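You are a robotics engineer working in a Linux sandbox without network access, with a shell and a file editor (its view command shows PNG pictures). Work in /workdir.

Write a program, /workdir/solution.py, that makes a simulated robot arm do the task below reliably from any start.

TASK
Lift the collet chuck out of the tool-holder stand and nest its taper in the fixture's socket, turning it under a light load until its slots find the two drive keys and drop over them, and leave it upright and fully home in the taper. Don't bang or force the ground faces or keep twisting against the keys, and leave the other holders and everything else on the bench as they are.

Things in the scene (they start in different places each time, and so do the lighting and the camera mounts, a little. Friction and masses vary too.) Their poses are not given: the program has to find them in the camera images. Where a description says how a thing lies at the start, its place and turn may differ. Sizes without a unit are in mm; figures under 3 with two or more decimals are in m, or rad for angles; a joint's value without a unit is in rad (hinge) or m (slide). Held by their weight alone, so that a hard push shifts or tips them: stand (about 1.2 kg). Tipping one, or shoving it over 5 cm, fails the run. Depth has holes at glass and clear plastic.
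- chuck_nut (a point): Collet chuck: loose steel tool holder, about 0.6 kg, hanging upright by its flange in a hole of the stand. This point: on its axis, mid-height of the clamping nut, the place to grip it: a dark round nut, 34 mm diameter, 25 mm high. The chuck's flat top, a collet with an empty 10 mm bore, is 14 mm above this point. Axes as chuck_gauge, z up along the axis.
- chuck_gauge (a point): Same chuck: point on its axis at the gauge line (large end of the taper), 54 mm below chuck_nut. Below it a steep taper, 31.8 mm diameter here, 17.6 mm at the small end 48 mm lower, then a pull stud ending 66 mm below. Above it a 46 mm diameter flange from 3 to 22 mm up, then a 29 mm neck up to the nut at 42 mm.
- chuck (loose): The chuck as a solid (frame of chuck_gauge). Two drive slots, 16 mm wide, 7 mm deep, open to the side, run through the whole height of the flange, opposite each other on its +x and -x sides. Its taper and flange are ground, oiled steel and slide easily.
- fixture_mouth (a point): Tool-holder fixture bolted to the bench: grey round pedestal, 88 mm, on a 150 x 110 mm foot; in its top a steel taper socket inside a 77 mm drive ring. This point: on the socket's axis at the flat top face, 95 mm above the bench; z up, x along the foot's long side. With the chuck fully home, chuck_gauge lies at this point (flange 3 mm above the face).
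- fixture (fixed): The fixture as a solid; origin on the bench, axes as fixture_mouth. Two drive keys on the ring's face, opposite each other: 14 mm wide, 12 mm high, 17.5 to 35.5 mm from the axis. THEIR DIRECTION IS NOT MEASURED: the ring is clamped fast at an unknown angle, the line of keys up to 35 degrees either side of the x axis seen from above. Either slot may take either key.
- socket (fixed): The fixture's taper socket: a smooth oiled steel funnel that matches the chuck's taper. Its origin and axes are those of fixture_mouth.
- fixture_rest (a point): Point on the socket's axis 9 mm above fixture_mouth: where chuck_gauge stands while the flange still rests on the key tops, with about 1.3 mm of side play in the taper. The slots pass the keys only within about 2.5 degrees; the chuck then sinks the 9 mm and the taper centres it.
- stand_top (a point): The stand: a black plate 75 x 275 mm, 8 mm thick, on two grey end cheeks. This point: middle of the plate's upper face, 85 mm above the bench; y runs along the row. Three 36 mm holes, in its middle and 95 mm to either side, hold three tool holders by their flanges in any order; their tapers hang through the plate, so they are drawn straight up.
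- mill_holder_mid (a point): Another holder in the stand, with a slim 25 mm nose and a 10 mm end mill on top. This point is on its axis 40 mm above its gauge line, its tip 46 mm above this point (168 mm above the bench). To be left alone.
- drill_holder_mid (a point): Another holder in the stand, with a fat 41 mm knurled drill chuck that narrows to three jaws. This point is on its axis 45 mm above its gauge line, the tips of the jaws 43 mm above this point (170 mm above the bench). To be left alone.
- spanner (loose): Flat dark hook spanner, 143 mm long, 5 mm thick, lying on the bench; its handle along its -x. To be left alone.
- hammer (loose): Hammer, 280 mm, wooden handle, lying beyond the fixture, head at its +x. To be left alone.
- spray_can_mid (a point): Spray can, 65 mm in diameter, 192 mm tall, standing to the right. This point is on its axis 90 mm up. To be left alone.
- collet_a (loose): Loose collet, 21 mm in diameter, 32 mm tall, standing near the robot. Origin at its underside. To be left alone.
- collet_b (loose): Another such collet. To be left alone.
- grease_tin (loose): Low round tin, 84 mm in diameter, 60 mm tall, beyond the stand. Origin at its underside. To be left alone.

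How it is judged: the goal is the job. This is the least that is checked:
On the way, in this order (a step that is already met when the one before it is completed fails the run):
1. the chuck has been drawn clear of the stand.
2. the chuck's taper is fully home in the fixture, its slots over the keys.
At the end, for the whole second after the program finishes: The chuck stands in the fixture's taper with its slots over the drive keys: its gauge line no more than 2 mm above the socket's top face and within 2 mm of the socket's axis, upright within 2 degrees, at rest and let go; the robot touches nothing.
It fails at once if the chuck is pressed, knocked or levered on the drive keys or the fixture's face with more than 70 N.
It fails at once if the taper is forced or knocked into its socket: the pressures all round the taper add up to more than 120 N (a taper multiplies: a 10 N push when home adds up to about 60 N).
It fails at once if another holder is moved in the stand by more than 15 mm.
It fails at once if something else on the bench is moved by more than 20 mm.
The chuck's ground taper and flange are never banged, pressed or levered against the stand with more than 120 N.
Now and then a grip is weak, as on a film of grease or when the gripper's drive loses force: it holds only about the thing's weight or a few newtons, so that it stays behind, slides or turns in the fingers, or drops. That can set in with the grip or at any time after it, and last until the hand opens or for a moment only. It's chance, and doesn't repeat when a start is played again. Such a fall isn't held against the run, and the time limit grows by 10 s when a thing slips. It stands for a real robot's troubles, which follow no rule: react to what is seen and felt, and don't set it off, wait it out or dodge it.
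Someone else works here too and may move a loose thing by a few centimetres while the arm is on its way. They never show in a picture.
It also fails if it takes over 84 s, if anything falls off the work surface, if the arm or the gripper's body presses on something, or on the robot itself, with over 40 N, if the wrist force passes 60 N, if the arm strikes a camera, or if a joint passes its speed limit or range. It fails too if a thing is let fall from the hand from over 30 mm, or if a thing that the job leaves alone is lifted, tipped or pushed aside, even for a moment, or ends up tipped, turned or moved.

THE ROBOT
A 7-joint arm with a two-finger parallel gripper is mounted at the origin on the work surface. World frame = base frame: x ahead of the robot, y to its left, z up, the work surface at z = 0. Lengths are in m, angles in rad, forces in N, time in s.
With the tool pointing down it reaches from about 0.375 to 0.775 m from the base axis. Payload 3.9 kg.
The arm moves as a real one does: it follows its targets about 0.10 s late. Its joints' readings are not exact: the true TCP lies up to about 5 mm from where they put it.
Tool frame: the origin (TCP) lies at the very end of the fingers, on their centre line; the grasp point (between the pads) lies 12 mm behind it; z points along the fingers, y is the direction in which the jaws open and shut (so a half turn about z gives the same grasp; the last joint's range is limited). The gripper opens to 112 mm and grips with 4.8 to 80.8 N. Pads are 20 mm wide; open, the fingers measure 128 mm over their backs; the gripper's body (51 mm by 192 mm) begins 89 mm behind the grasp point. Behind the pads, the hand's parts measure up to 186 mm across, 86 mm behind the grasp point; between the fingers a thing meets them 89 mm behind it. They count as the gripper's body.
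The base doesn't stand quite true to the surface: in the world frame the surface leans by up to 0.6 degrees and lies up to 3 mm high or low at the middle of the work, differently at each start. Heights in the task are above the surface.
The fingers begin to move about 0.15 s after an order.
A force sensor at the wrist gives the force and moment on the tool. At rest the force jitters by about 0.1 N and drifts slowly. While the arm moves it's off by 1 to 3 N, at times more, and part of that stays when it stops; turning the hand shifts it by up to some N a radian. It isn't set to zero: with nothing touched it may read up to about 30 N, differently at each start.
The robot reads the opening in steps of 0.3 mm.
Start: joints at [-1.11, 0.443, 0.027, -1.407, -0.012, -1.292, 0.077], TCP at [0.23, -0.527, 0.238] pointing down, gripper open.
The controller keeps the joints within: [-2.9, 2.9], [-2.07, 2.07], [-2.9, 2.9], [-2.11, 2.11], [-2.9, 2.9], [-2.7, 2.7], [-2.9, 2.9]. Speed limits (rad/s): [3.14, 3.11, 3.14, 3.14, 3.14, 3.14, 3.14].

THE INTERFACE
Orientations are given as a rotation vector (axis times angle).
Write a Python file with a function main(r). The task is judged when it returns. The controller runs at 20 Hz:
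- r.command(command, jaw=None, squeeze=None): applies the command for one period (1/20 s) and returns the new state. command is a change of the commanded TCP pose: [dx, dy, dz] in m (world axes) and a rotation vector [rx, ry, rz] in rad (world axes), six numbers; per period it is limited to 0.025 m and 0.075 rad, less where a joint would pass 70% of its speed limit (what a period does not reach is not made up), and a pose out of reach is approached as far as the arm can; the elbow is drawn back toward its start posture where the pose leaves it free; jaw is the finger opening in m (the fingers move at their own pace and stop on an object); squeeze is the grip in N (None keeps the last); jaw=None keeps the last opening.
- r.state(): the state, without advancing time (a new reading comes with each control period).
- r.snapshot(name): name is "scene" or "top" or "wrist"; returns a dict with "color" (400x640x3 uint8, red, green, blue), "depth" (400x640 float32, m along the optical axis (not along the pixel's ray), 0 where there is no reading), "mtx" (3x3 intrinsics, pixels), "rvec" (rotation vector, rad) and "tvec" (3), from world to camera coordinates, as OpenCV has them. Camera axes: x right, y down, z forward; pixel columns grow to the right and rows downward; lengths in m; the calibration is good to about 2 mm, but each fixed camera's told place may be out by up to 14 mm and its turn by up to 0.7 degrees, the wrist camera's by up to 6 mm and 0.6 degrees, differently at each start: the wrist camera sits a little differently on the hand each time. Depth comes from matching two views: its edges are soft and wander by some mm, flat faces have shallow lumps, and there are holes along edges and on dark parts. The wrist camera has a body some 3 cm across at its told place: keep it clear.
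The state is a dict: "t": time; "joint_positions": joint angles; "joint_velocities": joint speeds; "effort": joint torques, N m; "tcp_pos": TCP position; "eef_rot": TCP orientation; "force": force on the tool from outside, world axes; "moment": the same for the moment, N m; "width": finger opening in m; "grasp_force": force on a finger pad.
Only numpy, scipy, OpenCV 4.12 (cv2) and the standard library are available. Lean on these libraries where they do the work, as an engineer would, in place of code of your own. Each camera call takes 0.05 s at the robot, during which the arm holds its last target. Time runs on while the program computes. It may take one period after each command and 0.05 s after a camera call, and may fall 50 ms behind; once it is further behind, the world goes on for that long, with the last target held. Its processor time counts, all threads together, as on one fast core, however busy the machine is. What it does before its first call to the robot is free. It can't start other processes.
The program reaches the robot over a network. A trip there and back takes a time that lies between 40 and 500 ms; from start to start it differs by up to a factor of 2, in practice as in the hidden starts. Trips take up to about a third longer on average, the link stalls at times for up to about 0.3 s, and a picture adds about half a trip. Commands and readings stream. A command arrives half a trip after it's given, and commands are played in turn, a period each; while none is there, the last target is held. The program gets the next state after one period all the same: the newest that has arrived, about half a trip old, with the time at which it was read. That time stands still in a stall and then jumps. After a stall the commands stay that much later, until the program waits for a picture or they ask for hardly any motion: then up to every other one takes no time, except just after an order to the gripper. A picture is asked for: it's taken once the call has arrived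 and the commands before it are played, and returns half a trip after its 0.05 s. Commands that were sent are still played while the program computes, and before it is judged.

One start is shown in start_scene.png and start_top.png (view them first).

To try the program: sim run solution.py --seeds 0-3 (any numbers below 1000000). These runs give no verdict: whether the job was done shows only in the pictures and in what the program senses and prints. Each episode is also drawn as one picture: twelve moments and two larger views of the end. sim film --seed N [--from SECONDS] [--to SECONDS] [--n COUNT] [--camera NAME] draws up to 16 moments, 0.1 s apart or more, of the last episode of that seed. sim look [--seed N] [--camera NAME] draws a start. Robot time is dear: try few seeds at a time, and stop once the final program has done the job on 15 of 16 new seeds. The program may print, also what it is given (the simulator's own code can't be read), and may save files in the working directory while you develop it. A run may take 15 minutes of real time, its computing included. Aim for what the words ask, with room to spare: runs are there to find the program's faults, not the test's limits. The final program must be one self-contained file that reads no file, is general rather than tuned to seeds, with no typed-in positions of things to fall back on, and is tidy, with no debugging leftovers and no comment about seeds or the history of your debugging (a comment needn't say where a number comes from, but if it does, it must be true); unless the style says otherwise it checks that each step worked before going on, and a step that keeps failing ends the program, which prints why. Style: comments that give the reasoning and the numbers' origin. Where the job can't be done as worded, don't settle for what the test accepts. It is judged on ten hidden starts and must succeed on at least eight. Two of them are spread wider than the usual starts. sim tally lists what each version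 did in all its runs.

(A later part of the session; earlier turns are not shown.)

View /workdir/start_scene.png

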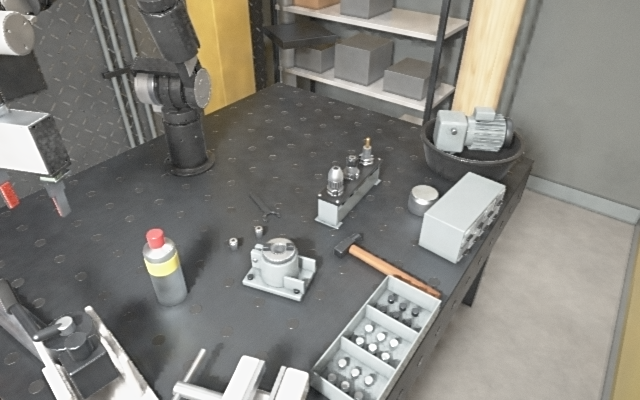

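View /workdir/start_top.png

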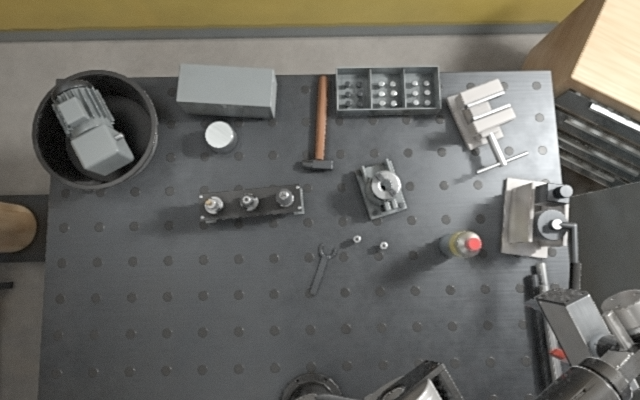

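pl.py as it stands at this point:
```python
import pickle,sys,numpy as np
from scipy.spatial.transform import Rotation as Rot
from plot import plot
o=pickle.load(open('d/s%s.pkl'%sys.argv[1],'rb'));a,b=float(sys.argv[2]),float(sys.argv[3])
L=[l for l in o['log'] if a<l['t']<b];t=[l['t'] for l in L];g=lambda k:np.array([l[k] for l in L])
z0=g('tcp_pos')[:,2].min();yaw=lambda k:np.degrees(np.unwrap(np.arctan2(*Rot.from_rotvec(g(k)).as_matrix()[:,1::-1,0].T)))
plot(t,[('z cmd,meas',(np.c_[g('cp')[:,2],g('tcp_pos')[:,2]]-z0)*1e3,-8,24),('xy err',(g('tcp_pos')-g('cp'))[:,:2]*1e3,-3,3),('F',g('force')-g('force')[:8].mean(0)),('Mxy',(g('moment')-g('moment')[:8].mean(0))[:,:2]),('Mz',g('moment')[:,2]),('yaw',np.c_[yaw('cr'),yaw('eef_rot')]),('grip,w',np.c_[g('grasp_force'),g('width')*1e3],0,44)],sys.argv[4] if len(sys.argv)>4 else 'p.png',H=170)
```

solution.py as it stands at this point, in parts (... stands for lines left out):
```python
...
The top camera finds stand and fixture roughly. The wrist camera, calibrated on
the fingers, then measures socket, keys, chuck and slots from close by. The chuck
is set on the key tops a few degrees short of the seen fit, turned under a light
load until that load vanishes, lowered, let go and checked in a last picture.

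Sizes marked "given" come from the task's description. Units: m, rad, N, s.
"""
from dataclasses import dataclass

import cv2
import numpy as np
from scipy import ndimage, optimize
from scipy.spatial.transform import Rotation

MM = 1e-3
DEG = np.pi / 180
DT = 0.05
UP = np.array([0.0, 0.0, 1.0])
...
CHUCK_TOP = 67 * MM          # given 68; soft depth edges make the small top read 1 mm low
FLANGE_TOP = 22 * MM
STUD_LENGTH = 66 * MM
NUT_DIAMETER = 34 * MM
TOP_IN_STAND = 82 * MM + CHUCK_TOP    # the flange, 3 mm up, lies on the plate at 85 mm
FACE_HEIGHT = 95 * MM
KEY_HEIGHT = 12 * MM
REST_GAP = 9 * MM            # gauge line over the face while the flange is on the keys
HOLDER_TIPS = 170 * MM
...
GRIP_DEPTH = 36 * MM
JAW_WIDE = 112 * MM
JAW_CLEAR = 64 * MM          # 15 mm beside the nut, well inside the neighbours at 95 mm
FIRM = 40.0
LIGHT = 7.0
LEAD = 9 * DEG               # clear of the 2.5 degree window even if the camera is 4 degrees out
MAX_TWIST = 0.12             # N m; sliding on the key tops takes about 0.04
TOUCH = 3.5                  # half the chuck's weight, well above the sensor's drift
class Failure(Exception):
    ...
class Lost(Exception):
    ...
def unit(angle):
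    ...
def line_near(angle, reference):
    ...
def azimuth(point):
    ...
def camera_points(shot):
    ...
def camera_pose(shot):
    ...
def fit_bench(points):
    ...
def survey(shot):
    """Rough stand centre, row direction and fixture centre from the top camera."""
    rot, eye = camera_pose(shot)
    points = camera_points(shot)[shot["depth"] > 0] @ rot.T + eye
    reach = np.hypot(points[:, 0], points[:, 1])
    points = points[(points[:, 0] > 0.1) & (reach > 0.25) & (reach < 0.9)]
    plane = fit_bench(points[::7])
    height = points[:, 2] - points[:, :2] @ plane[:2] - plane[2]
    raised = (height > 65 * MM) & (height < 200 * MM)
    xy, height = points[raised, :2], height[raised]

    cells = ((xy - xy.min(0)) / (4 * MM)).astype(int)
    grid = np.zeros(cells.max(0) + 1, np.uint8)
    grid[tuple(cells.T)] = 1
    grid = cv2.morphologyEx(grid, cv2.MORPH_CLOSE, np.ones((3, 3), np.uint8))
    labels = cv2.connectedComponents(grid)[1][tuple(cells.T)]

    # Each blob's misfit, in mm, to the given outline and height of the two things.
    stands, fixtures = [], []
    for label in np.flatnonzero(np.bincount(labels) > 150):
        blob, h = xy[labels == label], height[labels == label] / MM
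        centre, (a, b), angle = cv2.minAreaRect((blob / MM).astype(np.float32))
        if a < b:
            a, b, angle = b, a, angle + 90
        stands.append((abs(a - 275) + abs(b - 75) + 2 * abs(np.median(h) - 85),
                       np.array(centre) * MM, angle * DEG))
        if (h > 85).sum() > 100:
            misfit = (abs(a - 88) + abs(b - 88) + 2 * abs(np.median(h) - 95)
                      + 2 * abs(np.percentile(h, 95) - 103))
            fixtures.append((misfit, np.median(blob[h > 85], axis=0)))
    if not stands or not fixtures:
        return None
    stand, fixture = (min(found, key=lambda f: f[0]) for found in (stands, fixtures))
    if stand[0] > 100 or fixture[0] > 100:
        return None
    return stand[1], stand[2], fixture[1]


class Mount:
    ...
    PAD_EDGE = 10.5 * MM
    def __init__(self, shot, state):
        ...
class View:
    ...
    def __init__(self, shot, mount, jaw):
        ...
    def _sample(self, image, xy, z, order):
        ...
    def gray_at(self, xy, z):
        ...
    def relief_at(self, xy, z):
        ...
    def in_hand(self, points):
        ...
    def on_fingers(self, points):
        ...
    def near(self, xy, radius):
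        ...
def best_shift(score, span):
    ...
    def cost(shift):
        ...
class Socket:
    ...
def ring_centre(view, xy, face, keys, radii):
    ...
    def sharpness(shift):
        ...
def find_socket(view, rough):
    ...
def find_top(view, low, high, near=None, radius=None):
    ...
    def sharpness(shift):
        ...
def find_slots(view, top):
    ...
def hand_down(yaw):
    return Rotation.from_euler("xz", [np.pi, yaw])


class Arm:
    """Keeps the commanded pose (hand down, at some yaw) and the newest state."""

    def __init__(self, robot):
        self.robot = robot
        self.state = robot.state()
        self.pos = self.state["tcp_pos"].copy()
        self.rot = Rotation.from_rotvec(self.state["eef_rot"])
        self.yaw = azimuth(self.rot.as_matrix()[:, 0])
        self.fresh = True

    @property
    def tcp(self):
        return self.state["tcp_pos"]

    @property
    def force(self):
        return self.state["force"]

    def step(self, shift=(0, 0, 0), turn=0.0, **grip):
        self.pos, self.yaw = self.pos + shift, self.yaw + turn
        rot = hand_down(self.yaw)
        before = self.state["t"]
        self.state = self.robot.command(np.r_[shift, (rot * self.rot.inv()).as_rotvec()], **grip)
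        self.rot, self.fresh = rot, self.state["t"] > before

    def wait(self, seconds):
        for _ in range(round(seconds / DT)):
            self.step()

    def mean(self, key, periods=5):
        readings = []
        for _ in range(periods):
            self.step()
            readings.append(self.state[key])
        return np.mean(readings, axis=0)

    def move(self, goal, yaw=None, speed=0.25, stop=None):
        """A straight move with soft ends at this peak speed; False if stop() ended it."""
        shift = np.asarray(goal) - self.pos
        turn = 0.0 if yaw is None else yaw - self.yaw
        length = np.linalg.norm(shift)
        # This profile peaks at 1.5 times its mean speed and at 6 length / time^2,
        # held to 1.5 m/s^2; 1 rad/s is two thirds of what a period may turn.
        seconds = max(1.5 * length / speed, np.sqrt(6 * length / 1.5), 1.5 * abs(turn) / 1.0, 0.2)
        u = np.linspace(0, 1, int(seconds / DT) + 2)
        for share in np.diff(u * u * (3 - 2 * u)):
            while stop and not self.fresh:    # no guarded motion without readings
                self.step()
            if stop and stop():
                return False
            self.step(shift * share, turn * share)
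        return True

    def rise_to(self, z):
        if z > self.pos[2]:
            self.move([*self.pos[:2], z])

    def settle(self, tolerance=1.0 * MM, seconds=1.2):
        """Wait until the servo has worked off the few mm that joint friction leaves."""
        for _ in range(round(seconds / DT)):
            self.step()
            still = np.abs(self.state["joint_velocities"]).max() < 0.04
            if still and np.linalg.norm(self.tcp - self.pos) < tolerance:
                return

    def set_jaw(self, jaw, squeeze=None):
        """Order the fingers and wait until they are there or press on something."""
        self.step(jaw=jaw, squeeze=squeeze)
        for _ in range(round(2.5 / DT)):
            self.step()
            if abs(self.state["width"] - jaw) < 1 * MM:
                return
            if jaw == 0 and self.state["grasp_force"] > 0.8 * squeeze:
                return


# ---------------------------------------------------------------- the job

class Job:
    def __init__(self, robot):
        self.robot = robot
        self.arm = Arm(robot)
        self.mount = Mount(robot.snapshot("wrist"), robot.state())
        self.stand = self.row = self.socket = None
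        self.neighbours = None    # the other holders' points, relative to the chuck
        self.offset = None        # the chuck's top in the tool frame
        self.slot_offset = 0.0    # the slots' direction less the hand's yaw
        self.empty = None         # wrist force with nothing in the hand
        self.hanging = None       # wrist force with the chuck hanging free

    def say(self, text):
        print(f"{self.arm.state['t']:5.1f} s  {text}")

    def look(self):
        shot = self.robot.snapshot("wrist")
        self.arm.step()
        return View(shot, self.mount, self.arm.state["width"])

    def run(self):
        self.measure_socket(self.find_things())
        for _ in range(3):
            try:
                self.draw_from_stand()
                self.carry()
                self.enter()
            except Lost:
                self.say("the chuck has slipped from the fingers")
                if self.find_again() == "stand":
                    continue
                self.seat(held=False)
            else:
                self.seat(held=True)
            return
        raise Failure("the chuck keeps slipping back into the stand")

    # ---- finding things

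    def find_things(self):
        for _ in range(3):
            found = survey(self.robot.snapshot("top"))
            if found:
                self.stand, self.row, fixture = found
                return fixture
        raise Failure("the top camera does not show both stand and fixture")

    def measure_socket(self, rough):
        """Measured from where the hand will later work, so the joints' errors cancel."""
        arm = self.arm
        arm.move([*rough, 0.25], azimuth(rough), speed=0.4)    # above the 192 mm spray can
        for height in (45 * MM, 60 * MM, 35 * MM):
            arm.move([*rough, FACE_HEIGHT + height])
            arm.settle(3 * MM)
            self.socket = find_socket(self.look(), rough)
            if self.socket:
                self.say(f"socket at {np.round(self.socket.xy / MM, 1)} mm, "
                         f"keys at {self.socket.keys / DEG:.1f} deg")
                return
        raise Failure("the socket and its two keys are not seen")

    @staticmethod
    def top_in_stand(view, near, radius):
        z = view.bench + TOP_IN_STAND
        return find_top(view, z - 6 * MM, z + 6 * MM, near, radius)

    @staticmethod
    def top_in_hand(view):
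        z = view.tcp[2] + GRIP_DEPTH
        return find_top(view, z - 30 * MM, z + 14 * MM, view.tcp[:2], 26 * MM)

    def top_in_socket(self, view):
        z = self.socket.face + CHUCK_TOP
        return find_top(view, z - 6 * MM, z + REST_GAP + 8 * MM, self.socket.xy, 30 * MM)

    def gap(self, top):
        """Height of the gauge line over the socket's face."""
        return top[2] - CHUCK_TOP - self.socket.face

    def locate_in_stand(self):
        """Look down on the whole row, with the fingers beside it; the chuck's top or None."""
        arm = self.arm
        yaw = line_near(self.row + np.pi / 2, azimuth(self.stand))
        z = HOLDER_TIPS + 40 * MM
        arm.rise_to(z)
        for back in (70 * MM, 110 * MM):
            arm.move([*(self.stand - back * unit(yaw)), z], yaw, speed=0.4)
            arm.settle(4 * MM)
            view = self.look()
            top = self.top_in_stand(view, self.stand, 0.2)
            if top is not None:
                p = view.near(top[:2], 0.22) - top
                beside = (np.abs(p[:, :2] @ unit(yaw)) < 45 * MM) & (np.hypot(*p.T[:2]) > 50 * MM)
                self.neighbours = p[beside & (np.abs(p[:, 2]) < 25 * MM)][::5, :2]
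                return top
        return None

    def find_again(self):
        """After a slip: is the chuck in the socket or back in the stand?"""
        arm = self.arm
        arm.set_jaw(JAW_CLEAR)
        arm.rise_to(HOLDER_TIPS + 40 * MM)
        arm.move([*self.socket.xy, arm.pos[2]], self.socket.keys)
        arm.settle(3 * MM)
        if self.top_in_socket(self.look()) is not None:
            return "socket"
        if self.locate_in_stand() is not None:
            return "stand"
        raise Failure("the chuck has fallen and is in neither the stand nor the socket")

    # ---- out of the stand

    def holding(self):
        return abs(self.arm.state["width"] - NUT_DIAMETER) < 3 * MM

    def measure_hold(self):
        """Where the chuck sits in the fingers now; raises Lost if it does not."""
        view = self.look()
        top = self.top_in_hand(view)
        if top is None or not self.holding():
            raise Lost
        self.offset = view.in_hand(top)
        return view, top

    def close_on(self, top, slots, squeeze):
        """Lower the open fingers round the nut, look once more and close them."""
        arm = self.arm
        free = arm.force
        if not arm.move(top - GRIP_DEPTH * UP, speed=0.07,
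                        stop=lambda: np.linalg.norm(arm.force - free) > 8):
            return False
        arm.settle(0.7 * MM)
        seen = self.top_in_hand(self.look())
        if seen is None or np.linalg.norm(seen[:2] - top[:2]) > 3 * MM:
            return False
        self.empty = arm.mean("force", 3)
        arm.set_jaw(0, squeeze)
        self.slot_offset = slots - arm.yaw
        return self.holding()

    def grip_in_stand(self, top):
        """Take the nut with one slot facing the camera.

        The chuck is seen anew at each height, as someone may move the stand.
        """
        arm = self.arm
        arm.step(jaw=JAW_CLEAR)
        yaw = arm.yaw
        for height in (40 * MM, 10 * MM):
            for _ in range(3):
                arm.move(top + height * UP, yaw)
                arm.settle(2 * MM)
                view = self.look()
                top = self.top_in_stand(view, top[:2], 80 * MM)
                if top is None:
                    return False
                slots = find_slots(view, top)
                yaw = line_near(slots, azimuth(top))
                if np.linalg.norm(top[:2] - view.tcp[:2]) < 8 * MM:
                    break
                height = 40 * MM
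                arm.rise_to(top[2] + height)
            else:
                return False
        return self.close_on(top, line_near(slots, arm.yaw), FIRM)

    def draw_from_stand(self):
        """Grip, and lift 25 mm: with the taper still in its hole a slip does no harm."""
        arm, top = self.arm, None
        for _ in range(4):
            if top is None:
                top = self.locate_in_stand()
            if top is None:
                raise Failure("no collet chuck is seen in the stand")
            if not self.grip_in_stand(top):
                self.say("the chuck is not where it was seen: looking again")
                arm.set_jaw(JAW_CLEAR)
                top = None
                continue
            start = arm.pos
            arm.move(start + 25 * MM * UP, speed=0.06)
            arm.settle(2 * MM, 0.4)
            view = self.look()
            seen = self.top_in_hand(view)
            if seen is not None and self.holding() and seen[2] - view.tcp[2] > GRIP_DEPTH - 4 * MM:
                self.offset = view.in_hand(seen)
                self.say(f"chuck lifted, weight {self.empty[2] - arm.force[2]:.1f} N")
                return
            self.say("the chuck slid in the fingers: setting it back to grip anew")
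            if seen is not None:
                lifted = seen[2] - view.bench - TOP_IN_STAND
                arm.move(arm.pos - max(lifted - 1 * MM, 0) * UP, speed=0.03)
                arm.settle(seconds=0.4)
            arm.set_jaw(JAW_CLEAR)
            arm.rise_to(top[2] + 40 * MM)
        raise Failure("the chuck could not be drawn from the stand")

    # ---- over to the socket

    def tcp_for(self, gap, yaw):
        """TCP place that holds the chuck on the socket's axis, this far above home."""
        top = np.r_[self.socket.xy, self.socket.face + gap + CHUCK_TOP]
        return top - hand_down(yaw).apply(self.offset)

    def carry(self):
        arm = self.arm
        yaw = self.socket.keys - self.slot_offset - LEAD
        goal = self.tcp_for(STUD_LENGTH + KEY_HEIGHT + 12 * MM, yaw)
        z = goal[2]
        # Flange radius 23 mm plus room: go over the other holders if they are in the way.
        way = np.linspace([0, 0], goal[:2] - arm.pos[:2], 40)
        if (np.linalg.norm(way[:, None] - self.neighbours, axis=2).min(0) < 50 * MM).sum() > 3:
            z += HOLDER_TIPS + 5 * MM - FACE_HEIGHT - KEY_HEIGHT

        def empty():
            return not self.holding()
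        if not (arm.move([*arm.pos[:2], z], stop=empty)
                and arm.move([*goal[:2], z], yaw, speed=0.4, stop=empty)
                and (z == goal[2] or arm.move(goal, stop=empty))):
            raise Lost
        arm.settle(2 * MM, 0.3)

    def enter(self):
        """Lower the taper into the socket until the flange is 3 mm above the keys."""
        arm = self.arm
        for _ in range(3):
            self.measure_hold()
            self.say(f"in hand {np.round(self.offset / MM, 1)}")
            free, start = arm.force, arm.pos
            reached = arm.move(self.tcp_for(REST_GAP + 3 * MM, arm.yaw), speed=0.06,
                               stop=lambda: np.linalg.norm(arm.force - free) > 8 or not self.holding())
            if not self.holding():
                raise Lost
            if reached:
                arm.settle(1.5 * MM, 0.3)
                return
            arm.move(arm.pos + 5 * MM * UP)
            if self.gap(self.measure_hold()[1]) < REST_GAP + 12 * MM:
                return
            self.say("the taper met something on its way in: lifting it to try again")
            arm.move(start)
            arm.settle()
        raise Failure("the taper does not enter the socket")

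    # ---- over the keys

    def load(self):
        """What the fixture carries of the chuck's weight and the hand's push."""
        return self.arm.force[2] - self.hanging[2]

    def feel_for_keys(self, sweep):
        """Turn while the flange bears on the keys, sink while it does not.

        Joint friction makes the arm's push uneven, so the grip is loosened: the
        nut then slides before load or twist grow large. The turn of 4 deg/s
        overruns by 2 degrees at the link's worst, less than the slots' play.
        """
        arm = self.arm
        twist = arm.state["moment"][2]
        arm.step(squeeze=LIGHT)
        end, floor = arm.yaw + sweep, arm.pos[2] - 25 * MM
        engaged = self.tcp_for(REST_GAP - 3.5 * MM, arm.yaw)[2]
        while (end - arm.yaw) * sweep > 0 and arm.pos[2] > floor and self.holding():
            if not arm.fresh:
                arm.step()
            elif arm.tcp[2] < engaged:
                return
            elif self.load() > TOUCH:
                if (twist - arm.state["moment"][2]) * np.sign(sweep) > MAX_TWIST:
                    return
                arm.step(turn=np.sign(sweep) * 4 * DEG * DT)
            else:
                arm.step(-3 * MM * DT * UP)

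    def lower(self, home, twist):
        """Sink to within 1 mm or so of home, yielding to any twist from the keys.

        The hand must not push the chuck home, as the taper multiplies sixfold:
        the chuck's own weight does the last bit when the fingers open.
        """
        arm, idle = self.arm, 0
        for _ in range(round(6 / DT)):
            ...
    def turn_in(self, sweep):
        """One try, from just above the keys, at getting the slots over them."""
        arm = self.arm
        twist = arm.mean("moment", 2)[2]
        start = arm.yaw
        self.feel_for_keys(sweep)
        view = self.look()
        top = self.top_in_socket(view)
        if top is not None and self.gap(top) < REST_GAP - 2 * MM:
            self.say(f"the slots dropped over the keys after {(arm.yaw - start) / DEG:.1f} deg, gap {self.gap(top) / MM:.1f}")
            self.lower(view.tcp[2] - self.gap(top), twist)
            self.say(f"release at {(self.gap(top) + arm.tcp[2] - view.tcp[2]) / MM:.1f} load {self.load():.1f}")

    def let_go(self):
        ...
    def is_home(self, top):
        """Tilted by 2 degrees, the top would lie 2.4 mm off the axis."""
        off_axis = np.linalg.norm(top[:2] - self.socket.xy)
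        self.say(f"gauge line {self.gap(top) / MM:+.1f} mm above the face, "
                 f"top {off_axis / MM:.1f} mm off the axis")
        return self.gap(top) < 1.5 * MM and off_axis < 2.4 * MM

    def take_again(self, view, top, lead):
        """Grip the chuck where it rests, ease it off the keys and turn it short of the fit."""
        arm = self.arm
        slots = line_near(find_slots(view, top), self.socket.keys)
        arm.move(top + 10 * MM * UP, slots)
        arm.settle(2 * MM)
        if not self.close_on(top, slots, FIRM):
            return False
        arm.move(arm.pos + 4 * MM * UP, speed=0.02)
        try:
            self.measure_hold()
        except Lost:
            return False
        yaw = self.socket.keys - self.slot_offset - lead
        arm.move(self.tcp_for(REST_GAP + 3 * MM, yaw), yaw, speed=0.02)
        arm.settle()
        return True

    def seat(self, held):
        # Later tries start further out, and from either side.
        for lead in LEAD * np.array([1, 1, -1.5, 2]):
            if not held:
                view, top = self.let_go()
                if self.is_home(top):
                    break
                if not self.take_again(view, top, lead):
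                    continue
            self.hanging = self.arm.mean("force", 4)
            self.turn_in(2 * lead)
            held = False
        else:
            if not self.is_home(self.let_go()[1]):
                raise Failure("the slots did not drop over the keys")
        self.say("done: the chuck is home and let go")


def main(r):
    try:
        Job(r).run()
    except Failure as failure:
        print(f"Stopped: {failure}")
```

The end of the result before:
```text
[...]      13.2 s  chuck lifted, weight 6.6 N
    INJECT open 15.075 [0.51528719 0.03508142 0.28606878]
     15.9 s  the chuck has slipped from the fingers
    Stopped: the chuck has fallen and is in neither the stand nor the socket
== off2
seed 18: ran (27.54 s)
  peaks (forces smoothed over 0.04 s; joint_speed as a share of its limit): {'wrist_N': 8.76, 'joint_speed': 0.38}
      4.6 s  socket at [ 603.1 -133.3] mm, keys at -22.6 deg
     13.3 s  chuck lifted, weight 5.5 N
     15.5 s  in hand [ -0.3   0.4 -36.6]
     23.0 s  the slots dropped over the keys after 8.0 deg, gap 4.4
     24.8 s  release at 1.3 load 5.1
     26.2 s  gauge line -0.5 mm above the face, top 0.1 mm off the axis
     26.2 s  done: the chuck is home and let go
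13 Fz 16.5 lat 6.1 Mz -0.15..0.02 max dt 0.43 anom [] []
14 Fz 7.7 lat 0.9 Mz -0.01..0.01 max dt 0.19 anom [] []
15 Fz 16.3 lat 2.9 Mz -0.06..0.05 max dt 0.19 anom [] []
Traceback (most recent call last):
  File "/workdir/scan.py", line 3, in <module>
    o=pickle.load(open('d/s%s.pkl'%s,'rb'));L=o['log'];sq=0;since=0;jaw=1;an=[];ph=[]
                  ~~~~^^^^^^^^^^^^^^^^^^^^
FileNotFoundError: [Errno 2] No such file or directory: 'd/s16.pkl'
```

```bash
cd /workdir; python3 pl.py 14 15 22.5 p0.png; python3 pl.py 13 17 39 p1.png; cp pics/$(ls -t pics | grep _17.png | head -1) v.png; sim tally
```

View /workdir/p0.png

View /workdir/p1.png

View /workdir/v.png

```text
version 1, cap0.py: 4 runs, on seeds 0-3; peak wrist force 0 N, highest fall 0 mm, largest shift of a thing to be left alone 0 mm
version 2, cap1.py: 3 runs, on seeds 0-2; peak wrist force 2 N, highest fall 0 mm, largest shift of a thing to be left alone 0 mm
version 3, cap2.py: 2 runs, on seeds 0-1; peak wrist force 37 N, highest fall 0 mm, largest shift of a thing to be left alone 0 mm
version 4, dev.py: 3 runs, on seeds 2-4; peak wrist force 8 N, highest fall 1 mm, largest shift of a thing to be left alone 0 mm
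version 5, dev.py: 8 runs, on seeds 5-12; peak wrist force 10 N, highest fall 0 mm, largest shift of a thing to be left alone 0 mm
version 6, dev.py: 1 runs, on seeds 13; peak wrist force 11 N, highest fall 0 mm, largest shift of a thing to be left alone 0 mm
version 7, dev.py: 1 runs, on seeds 14; peak wrist force 9 N, highest fall 0 mm, largest shift of a thing to be left alone 0 mm
version 8, dev.py: 1 runs, on seeds 15; peak wrist force 9 N, highest fall 1 mm, largest shift of a thing to be left alone 0 mm
version 9, dev.py: 1 runs, on seeds 16; peak wrist force 60 N, highest fall 45 mm, largest shift of a thing to be left alone 0 mm
version 10, dev.py: 1 runs, on seeds 17; peak wrist force 8 N, highest fall 133 mm, largest shift of a thing to be left alone 0 mm
version 11, dev.py: 1 runs, on seeds 18; peak wrist force 9 N, highest fall 0 mm, largest shift of a thing to be left alone 0 mm
The program as it stands hasn't run.
```

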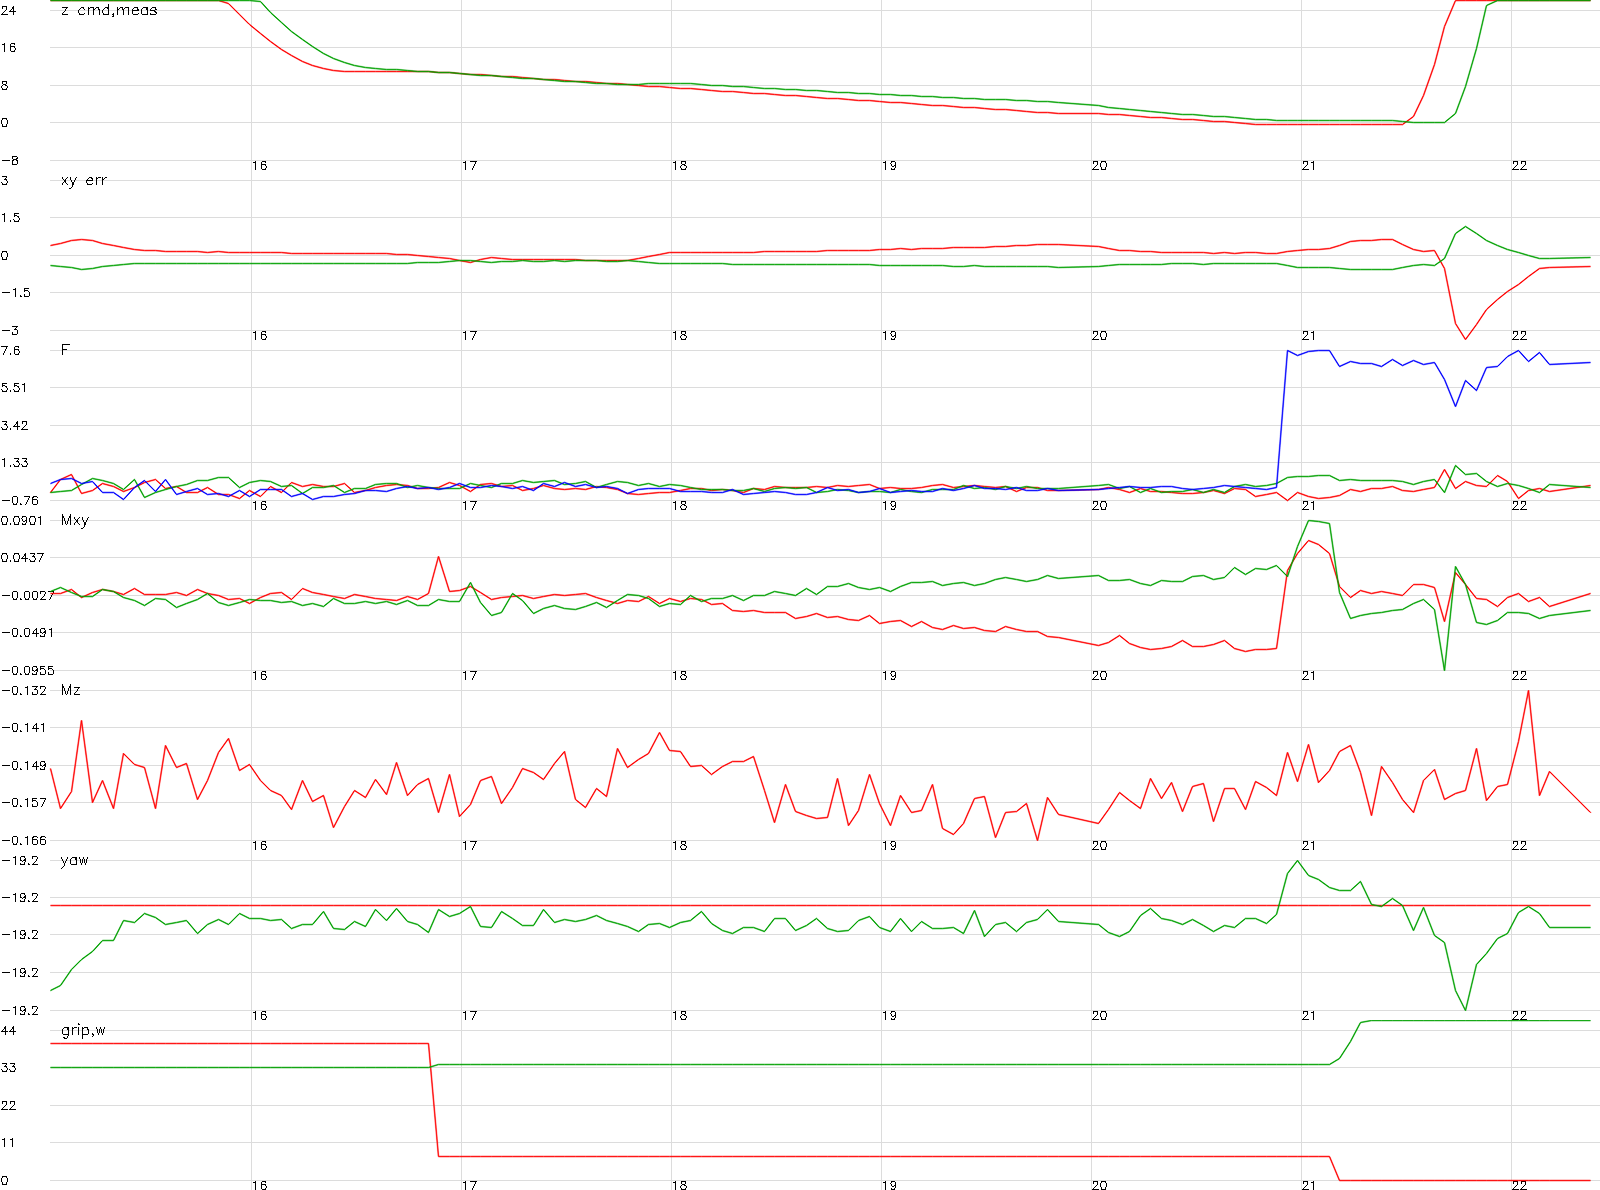

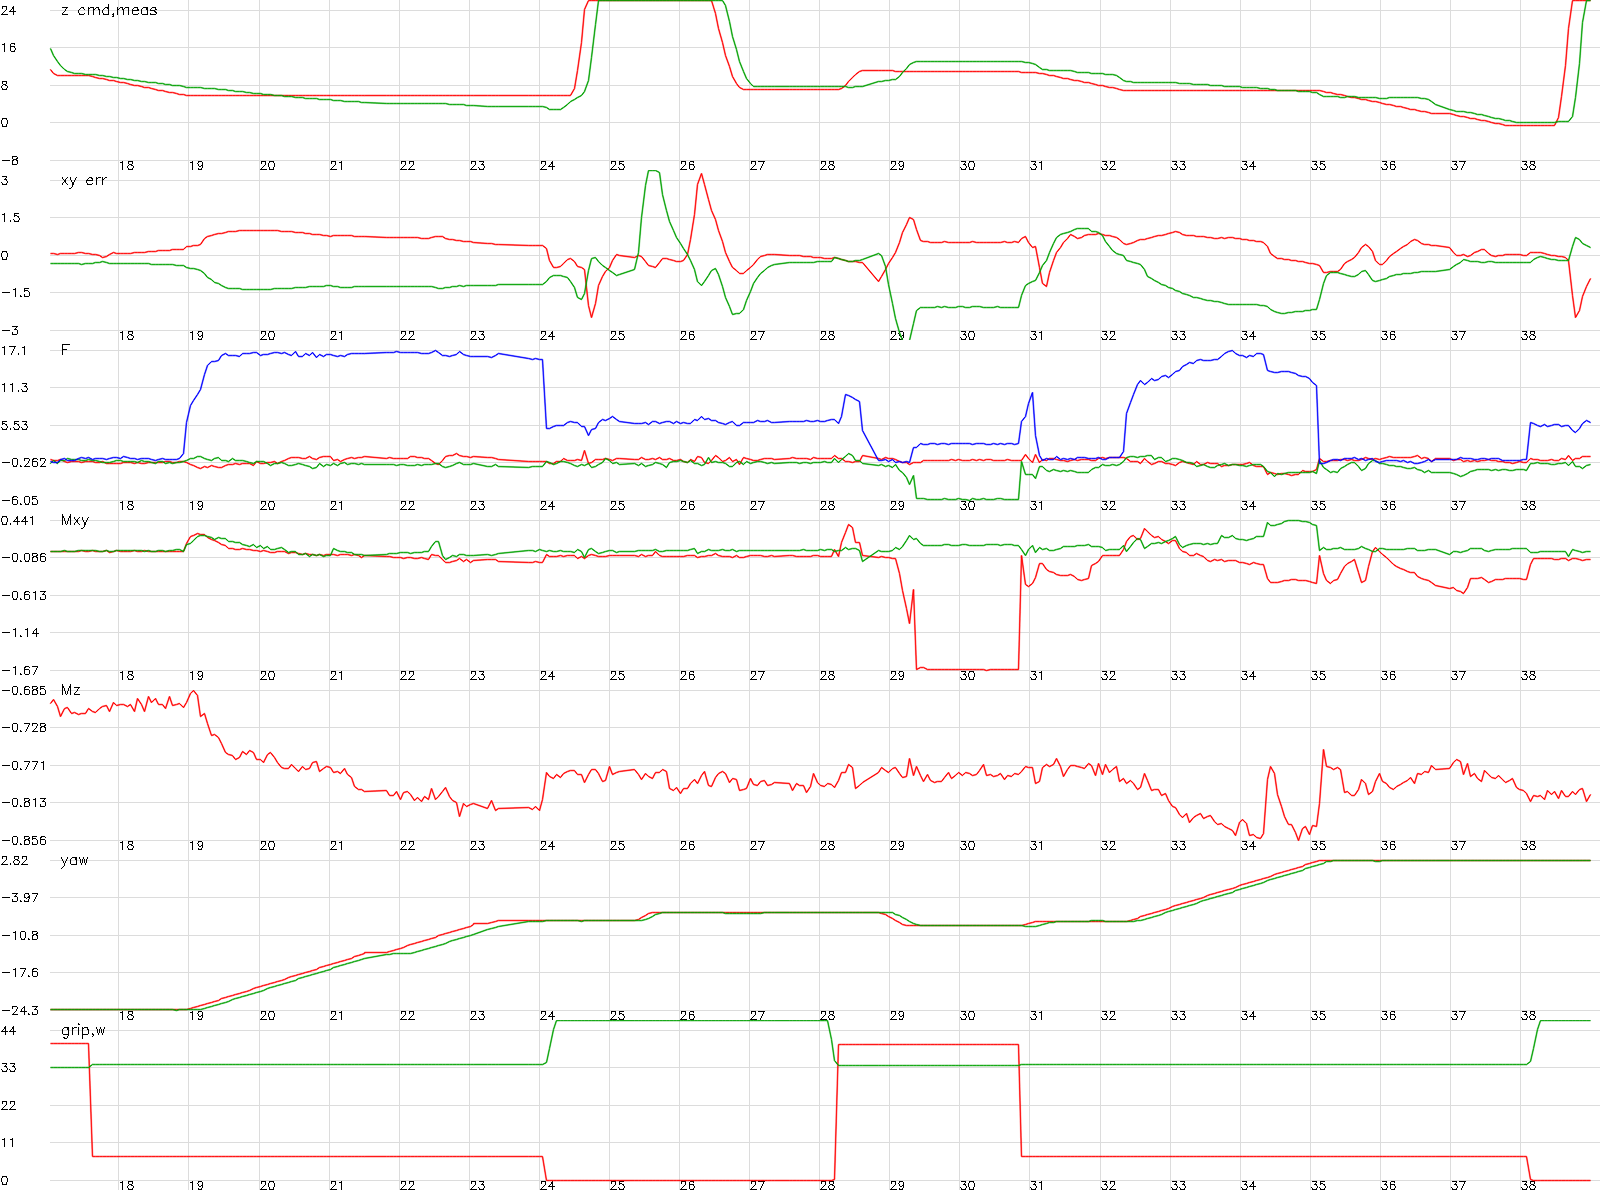

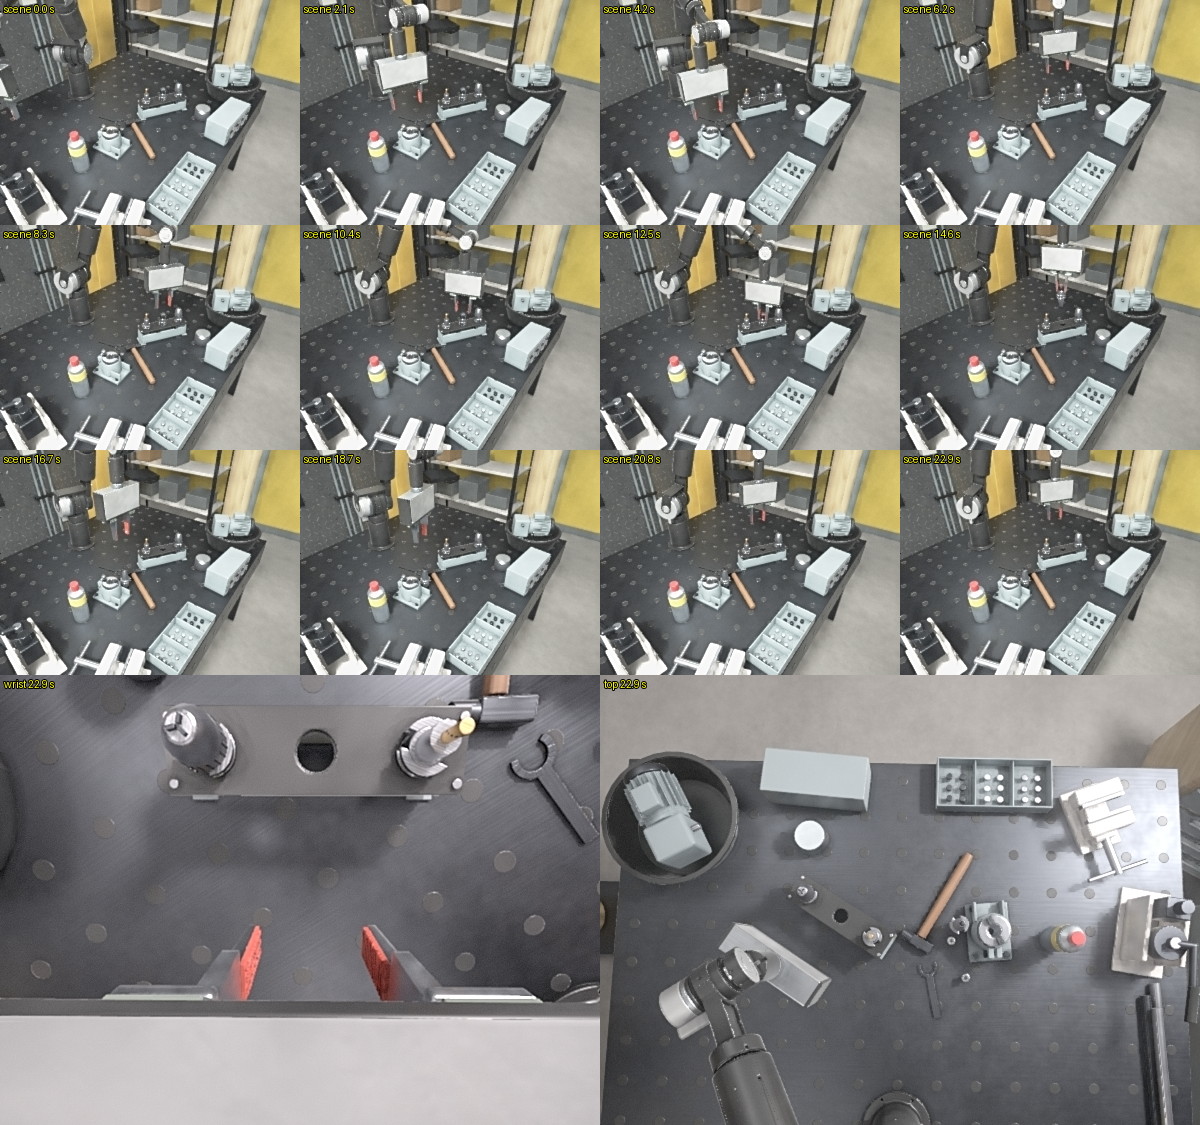

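```bash
cd /workdir; python3 - <<'E'
s=open('solution.py').read()
def rep(a,b):
    global s
    assert s.count(a)==1,a
    s=s.replace(a,b)
def between(a,b,new):
    global s
    i=s.index(a);j=s.index(b,i);s=s[:i]+new+s[j:]
between("    def measure_hold","    def close_on",'''    def measure_hold(self):
        """Note where the chuck sits in the fingers now; raises Lost if it does not."""
        for _ in range(2):
            view = self.look()
            if not self.holding():
                raise Lost
            top = self.top_in_hand(view)
            if top is not None:
                self.offset = view.in_hand(top)
                break
        # A picture that shows nothing is no reason to open on a chuck that is felt.
        return view.tcp + view.tool @ self.offset

''')
rep("speed=0.07,","speed=0.05,")
between("    def carry","    # ---- over the keys",'''    def carry(self):
        arm = self.arm
        yaw = self.socket.keys - self.slot_offset - LEAD
        # The stud passes 35 mm over things: the most it can slide and still be held.
        goal = self.tcp_for(STUD_LENGTH + KEY_HEIGHT + 35 * MM, yaw)
        z = goal[2]
        # Flange radius 23 mm plus room: go over the other holders if they are in the way.
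        way = np.linspace([0, 0], goal[:2] - arm.pos[:2], 40)
        if (np.linalg.norm(way[:, None] - self.neighbours, axis=2).min(0) < 50 * MM).sum() > 3:
            z += HOLDER_TIPS - FACE_HEIGHT - KEY_HEIGHT

        def empty():
            return not self.holding()
        if not (arm.move([*arm.pos[:2], z], speed=0.35, stop=empty)
                and arm.move([*goal[:2], z], yaw, speed=0.4, stop=empty)
                and (z == goal[2] or arm.move(goal, stop=empty))):
            raise Lost
        arm.settle(2 * MM, 0.3)

    def enter(self):
        """Lower the taper into the socket until the flange is 3 mm above the keys.

        It stops at a touch and also if the chuck's weight goes: fingers that have
        lost it close, and would run into its top.
        """
        arm = self.arm
        for _ in range(4):
            top = self.measure_hold()
            if self.gap(top) < REST_GAP + 3 * MM:    # it has slid down onto the keys
                raise Lost
            free = arm.mean("force", 2)

            def disturbed():
                felt = arm.force - free
                return felt[2] > TOUCH or np.linalg.norm(felt) > 8 or not self.holding()
            if arm.move(self.tcp_for(REST_GAP + 3 * MM, arm.yaw), speed=0.05, stop=disturbed):
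                arm.settle(1.5 * MM, 0.3)
                return
            self.say("the load changed on the way in: backing off to look")
            arm.move(arm.pos + 12 * MM * UP)
            arm.settle(2 * MM, 0.5)
        raise Failure("the taper does not enter the socket")

''')
between("    def feel_for_keys","    def lower",'''    def feel_for_keys(self, sweep):
        """Turn while the flange bears on the keys, sink while it does not.

        Joint friction makes the arm's push uneven, so the grip is loosened: the
        nut then slides before load or twist grow large. At 4 deg/s the turn
        overruns by 2.4 degrees at the link's worst, half the slots' play.
        """
        arm, sense = self.arm, np.sign(sweep)
        # The moment's zero shifts as the hand turns, so twist is judged over the last second.
        twists = deque([arm.state["moment"][2]], maxlen=round(1 / DT))
        engaged = self.tcp_for(REST_GAP - 3.5 * MM, arm.yaw)[2]
        end, floor = arm.yaw + sweep, engaged - 10 * MM
        arm.step(squeeze=LIGHT)
        while (end - arm.yaw) * sense > 0 and arm.pos[2] > floor and self.holding():
            if not arm.fresh:
                arm.step()
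            elif self.load() > TOUCH:
                twists.append(arm.state["moment"][2])
                if (twists[0] - twists[-1]) * sense > MAX_TWIST:
                    return
                arm.step(turn=sense * 4 * DEG * DT)
            elif arm.tcp[2] > engaged:
                arm.step(-3 * MM * DT * UP)
            else:
                return

''')
rep("from dataclasses","from collections import deque\nfrom dataclasses")
rep('''after {(arm.yaw - start) / DEG:.1f} deg, gap {self.gap(top) / MM:.1f}")''','''after {(arm.yaw - start) / DEG:.1f} deg")''')
rep('''            self.say(f"release at {(self.gap(top) + arm.tcp[2] - view.tcp[2]) / MM:.1f} load {self.load():.1f}")\n''','')
rep('''        twist = arm.mean("moment", 2)[2]
        start = arm.yaw
''','''        self.hanging = arm.mean("force", 4)
        twist, start = arm.mean("moment", 2)[2], arm.yaw
''')
between("    def take_again","def main",'''    def take_again(self, view, top, lead):
        """Grip the chuck where it rests and set it short of the fit for another try."""
        arm = self.arm
        slots = line_near(find_slots(view, top), self.socket.keys)
        arm.move(top + 10 * MM * UP, slots)
        arm.settle(2 * MM)
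        if not self.close_on(top, slots, FIRM):
            raise Lost
        # 20 mm up, the taper has 4 mm of side play for the arm's wander as it turns.
        arm.move(arm.pos + 20 * MM * UP, speed=0.05)
        self.measure_hold()
        yaw = self.socket.keys - self.slot_offset - lead
        arm.move(self.tcp_for(REST_GAP + 20 * MM, yaw), yaw)
        arm.settle()
        self.enter()

    def seat(self, held):
        """Try until a picture shows the chuck home; later tries widen and reverse the sweep."""
        if held:
            self.turn_in(2 * LEAD)
        view, top = self.let_go()
        for lead in LEAD * np.array([1, -1.5, 2]):
            if self.is_home(top):
                return
            self.say("not home: taking the chuck again")
            try:
                self.take_again(view, top, lead)
                self.turn_in(2 * lead)
            except Lost:
                self.say("the new grip did not hold")
            view, top = self.let_go()
        if not self.is_home(top):
            raise Failure("the slots did not drop over the keys")


''')
rep('''        Job(r).run()
''','''        Job(r).run()
        print("Done: the chuck is home and let go.")
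''')
open('solution.py','w').write(s)
E
cat > v8.py <<'E'
import pickle,glob,re
src=open('solution.py').read().replace("    if not stands or not fixtures:","    DBG[:]=[stands,fixtures,xy,height]\n    if not stands or not fixtures:")
DBG=[];exec(src)
for f in sorted(glob.glob('d/s*.pkl')):
    o=pickle.load(open(f,'rb'));S,row,F=survey(o['shots'][1]);st,fx,xy,h=DBG
    d=np.sort(np.linalg.norm(xy[h>.125]-F,axis=1))[10]
    print(f,np.sort([a[0] for a in st])[:2].round(),np.sort([a[0] for a in fx])[:2].round(),S.round(3),round(row/DEG),F.round(3),'tall %.3f'%d)
E
python3 v8.py; python3 pl.py 18 18 26 p0.png
```

View /workdir/p0.png

```text
d/s10.pkl [ 9. 63.] [ 24. 118.] [0.543 0.308] 107 [ 0.462 -0.077] tall 0.304
d/s11.pkl [ 4. 82.] [ 34. 101.] [0.431 0.163] 73 [ 0.433 -0.147] tall 0.206
d/s12.pkl [10. 59.] [ 25. 101.] [0.646 0.246] 71 [ 0.598 -0.179] tall 0.216
d/s13.pkl [ 7. 44.] [ 34. 136.] [0.576 0.127] 101 [ 0.503 -0.212] tall 0.132
d/s14.pkl [10. 84.] [ 27. 106.] [0.656 0.123] 118 [ 0.486 -0.229] tall 0.168
d/s15.pkl [ 6. 55.] [ 36. 122.] [0.569 0.157] 55 [ 0.556 -0.32 ] tall 0.141
d/s17.pkl [ 4. 70.] [ 25. 101.] [0.509 0.161] 58 [ 0.476 -0.218] tall 0.136
d/s18.pkl [10. 85.] [ 38. 128.] [0.617 0.259] 77 [ 0.609 -0.121] tall 0.272
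d/s2.pkl [ 7. 93.] [ 32. 135.] [0.584 0.24 ] 74 [ 0.593 -0.126] tall 0.267
d/s3.pkl [ 8. 70.] [ 42. 139.] [0.464 0.082] 99 [ 0.592 -0.184] tall 0.200
d/s4.pkl [ 8. 75.] [ 37. 109.] [0.556 0.311] 80 [ 0.576 -0.089] tall 0.298
d/s5.pkl [ 6. 83.] [ 27. 124.] [0.647 0.183] 98 [ 0.472 -0.333] tall 0.101
d/s6.pkl [ 4. 77.] [ 24. 124.] [0.495 0.319] 117 [ 0.591 -0.293] tall 0.139
d/s7.pkl [ 9. 80.] [ 49. 133.] [0.6   0.276] 99 [ 0.598 -0.137] tall 0.247
d/s8.pkl [ 3. 73.] [ 38. 130.] [0.606 0.106] 88 [ 0.504 -0.251] tall 0.111
d/s9.pkl [ 4. 36.] [ 36. 135.] [0.563 0.192] 77 [ 0.627 -0.215] tall 0.207
```

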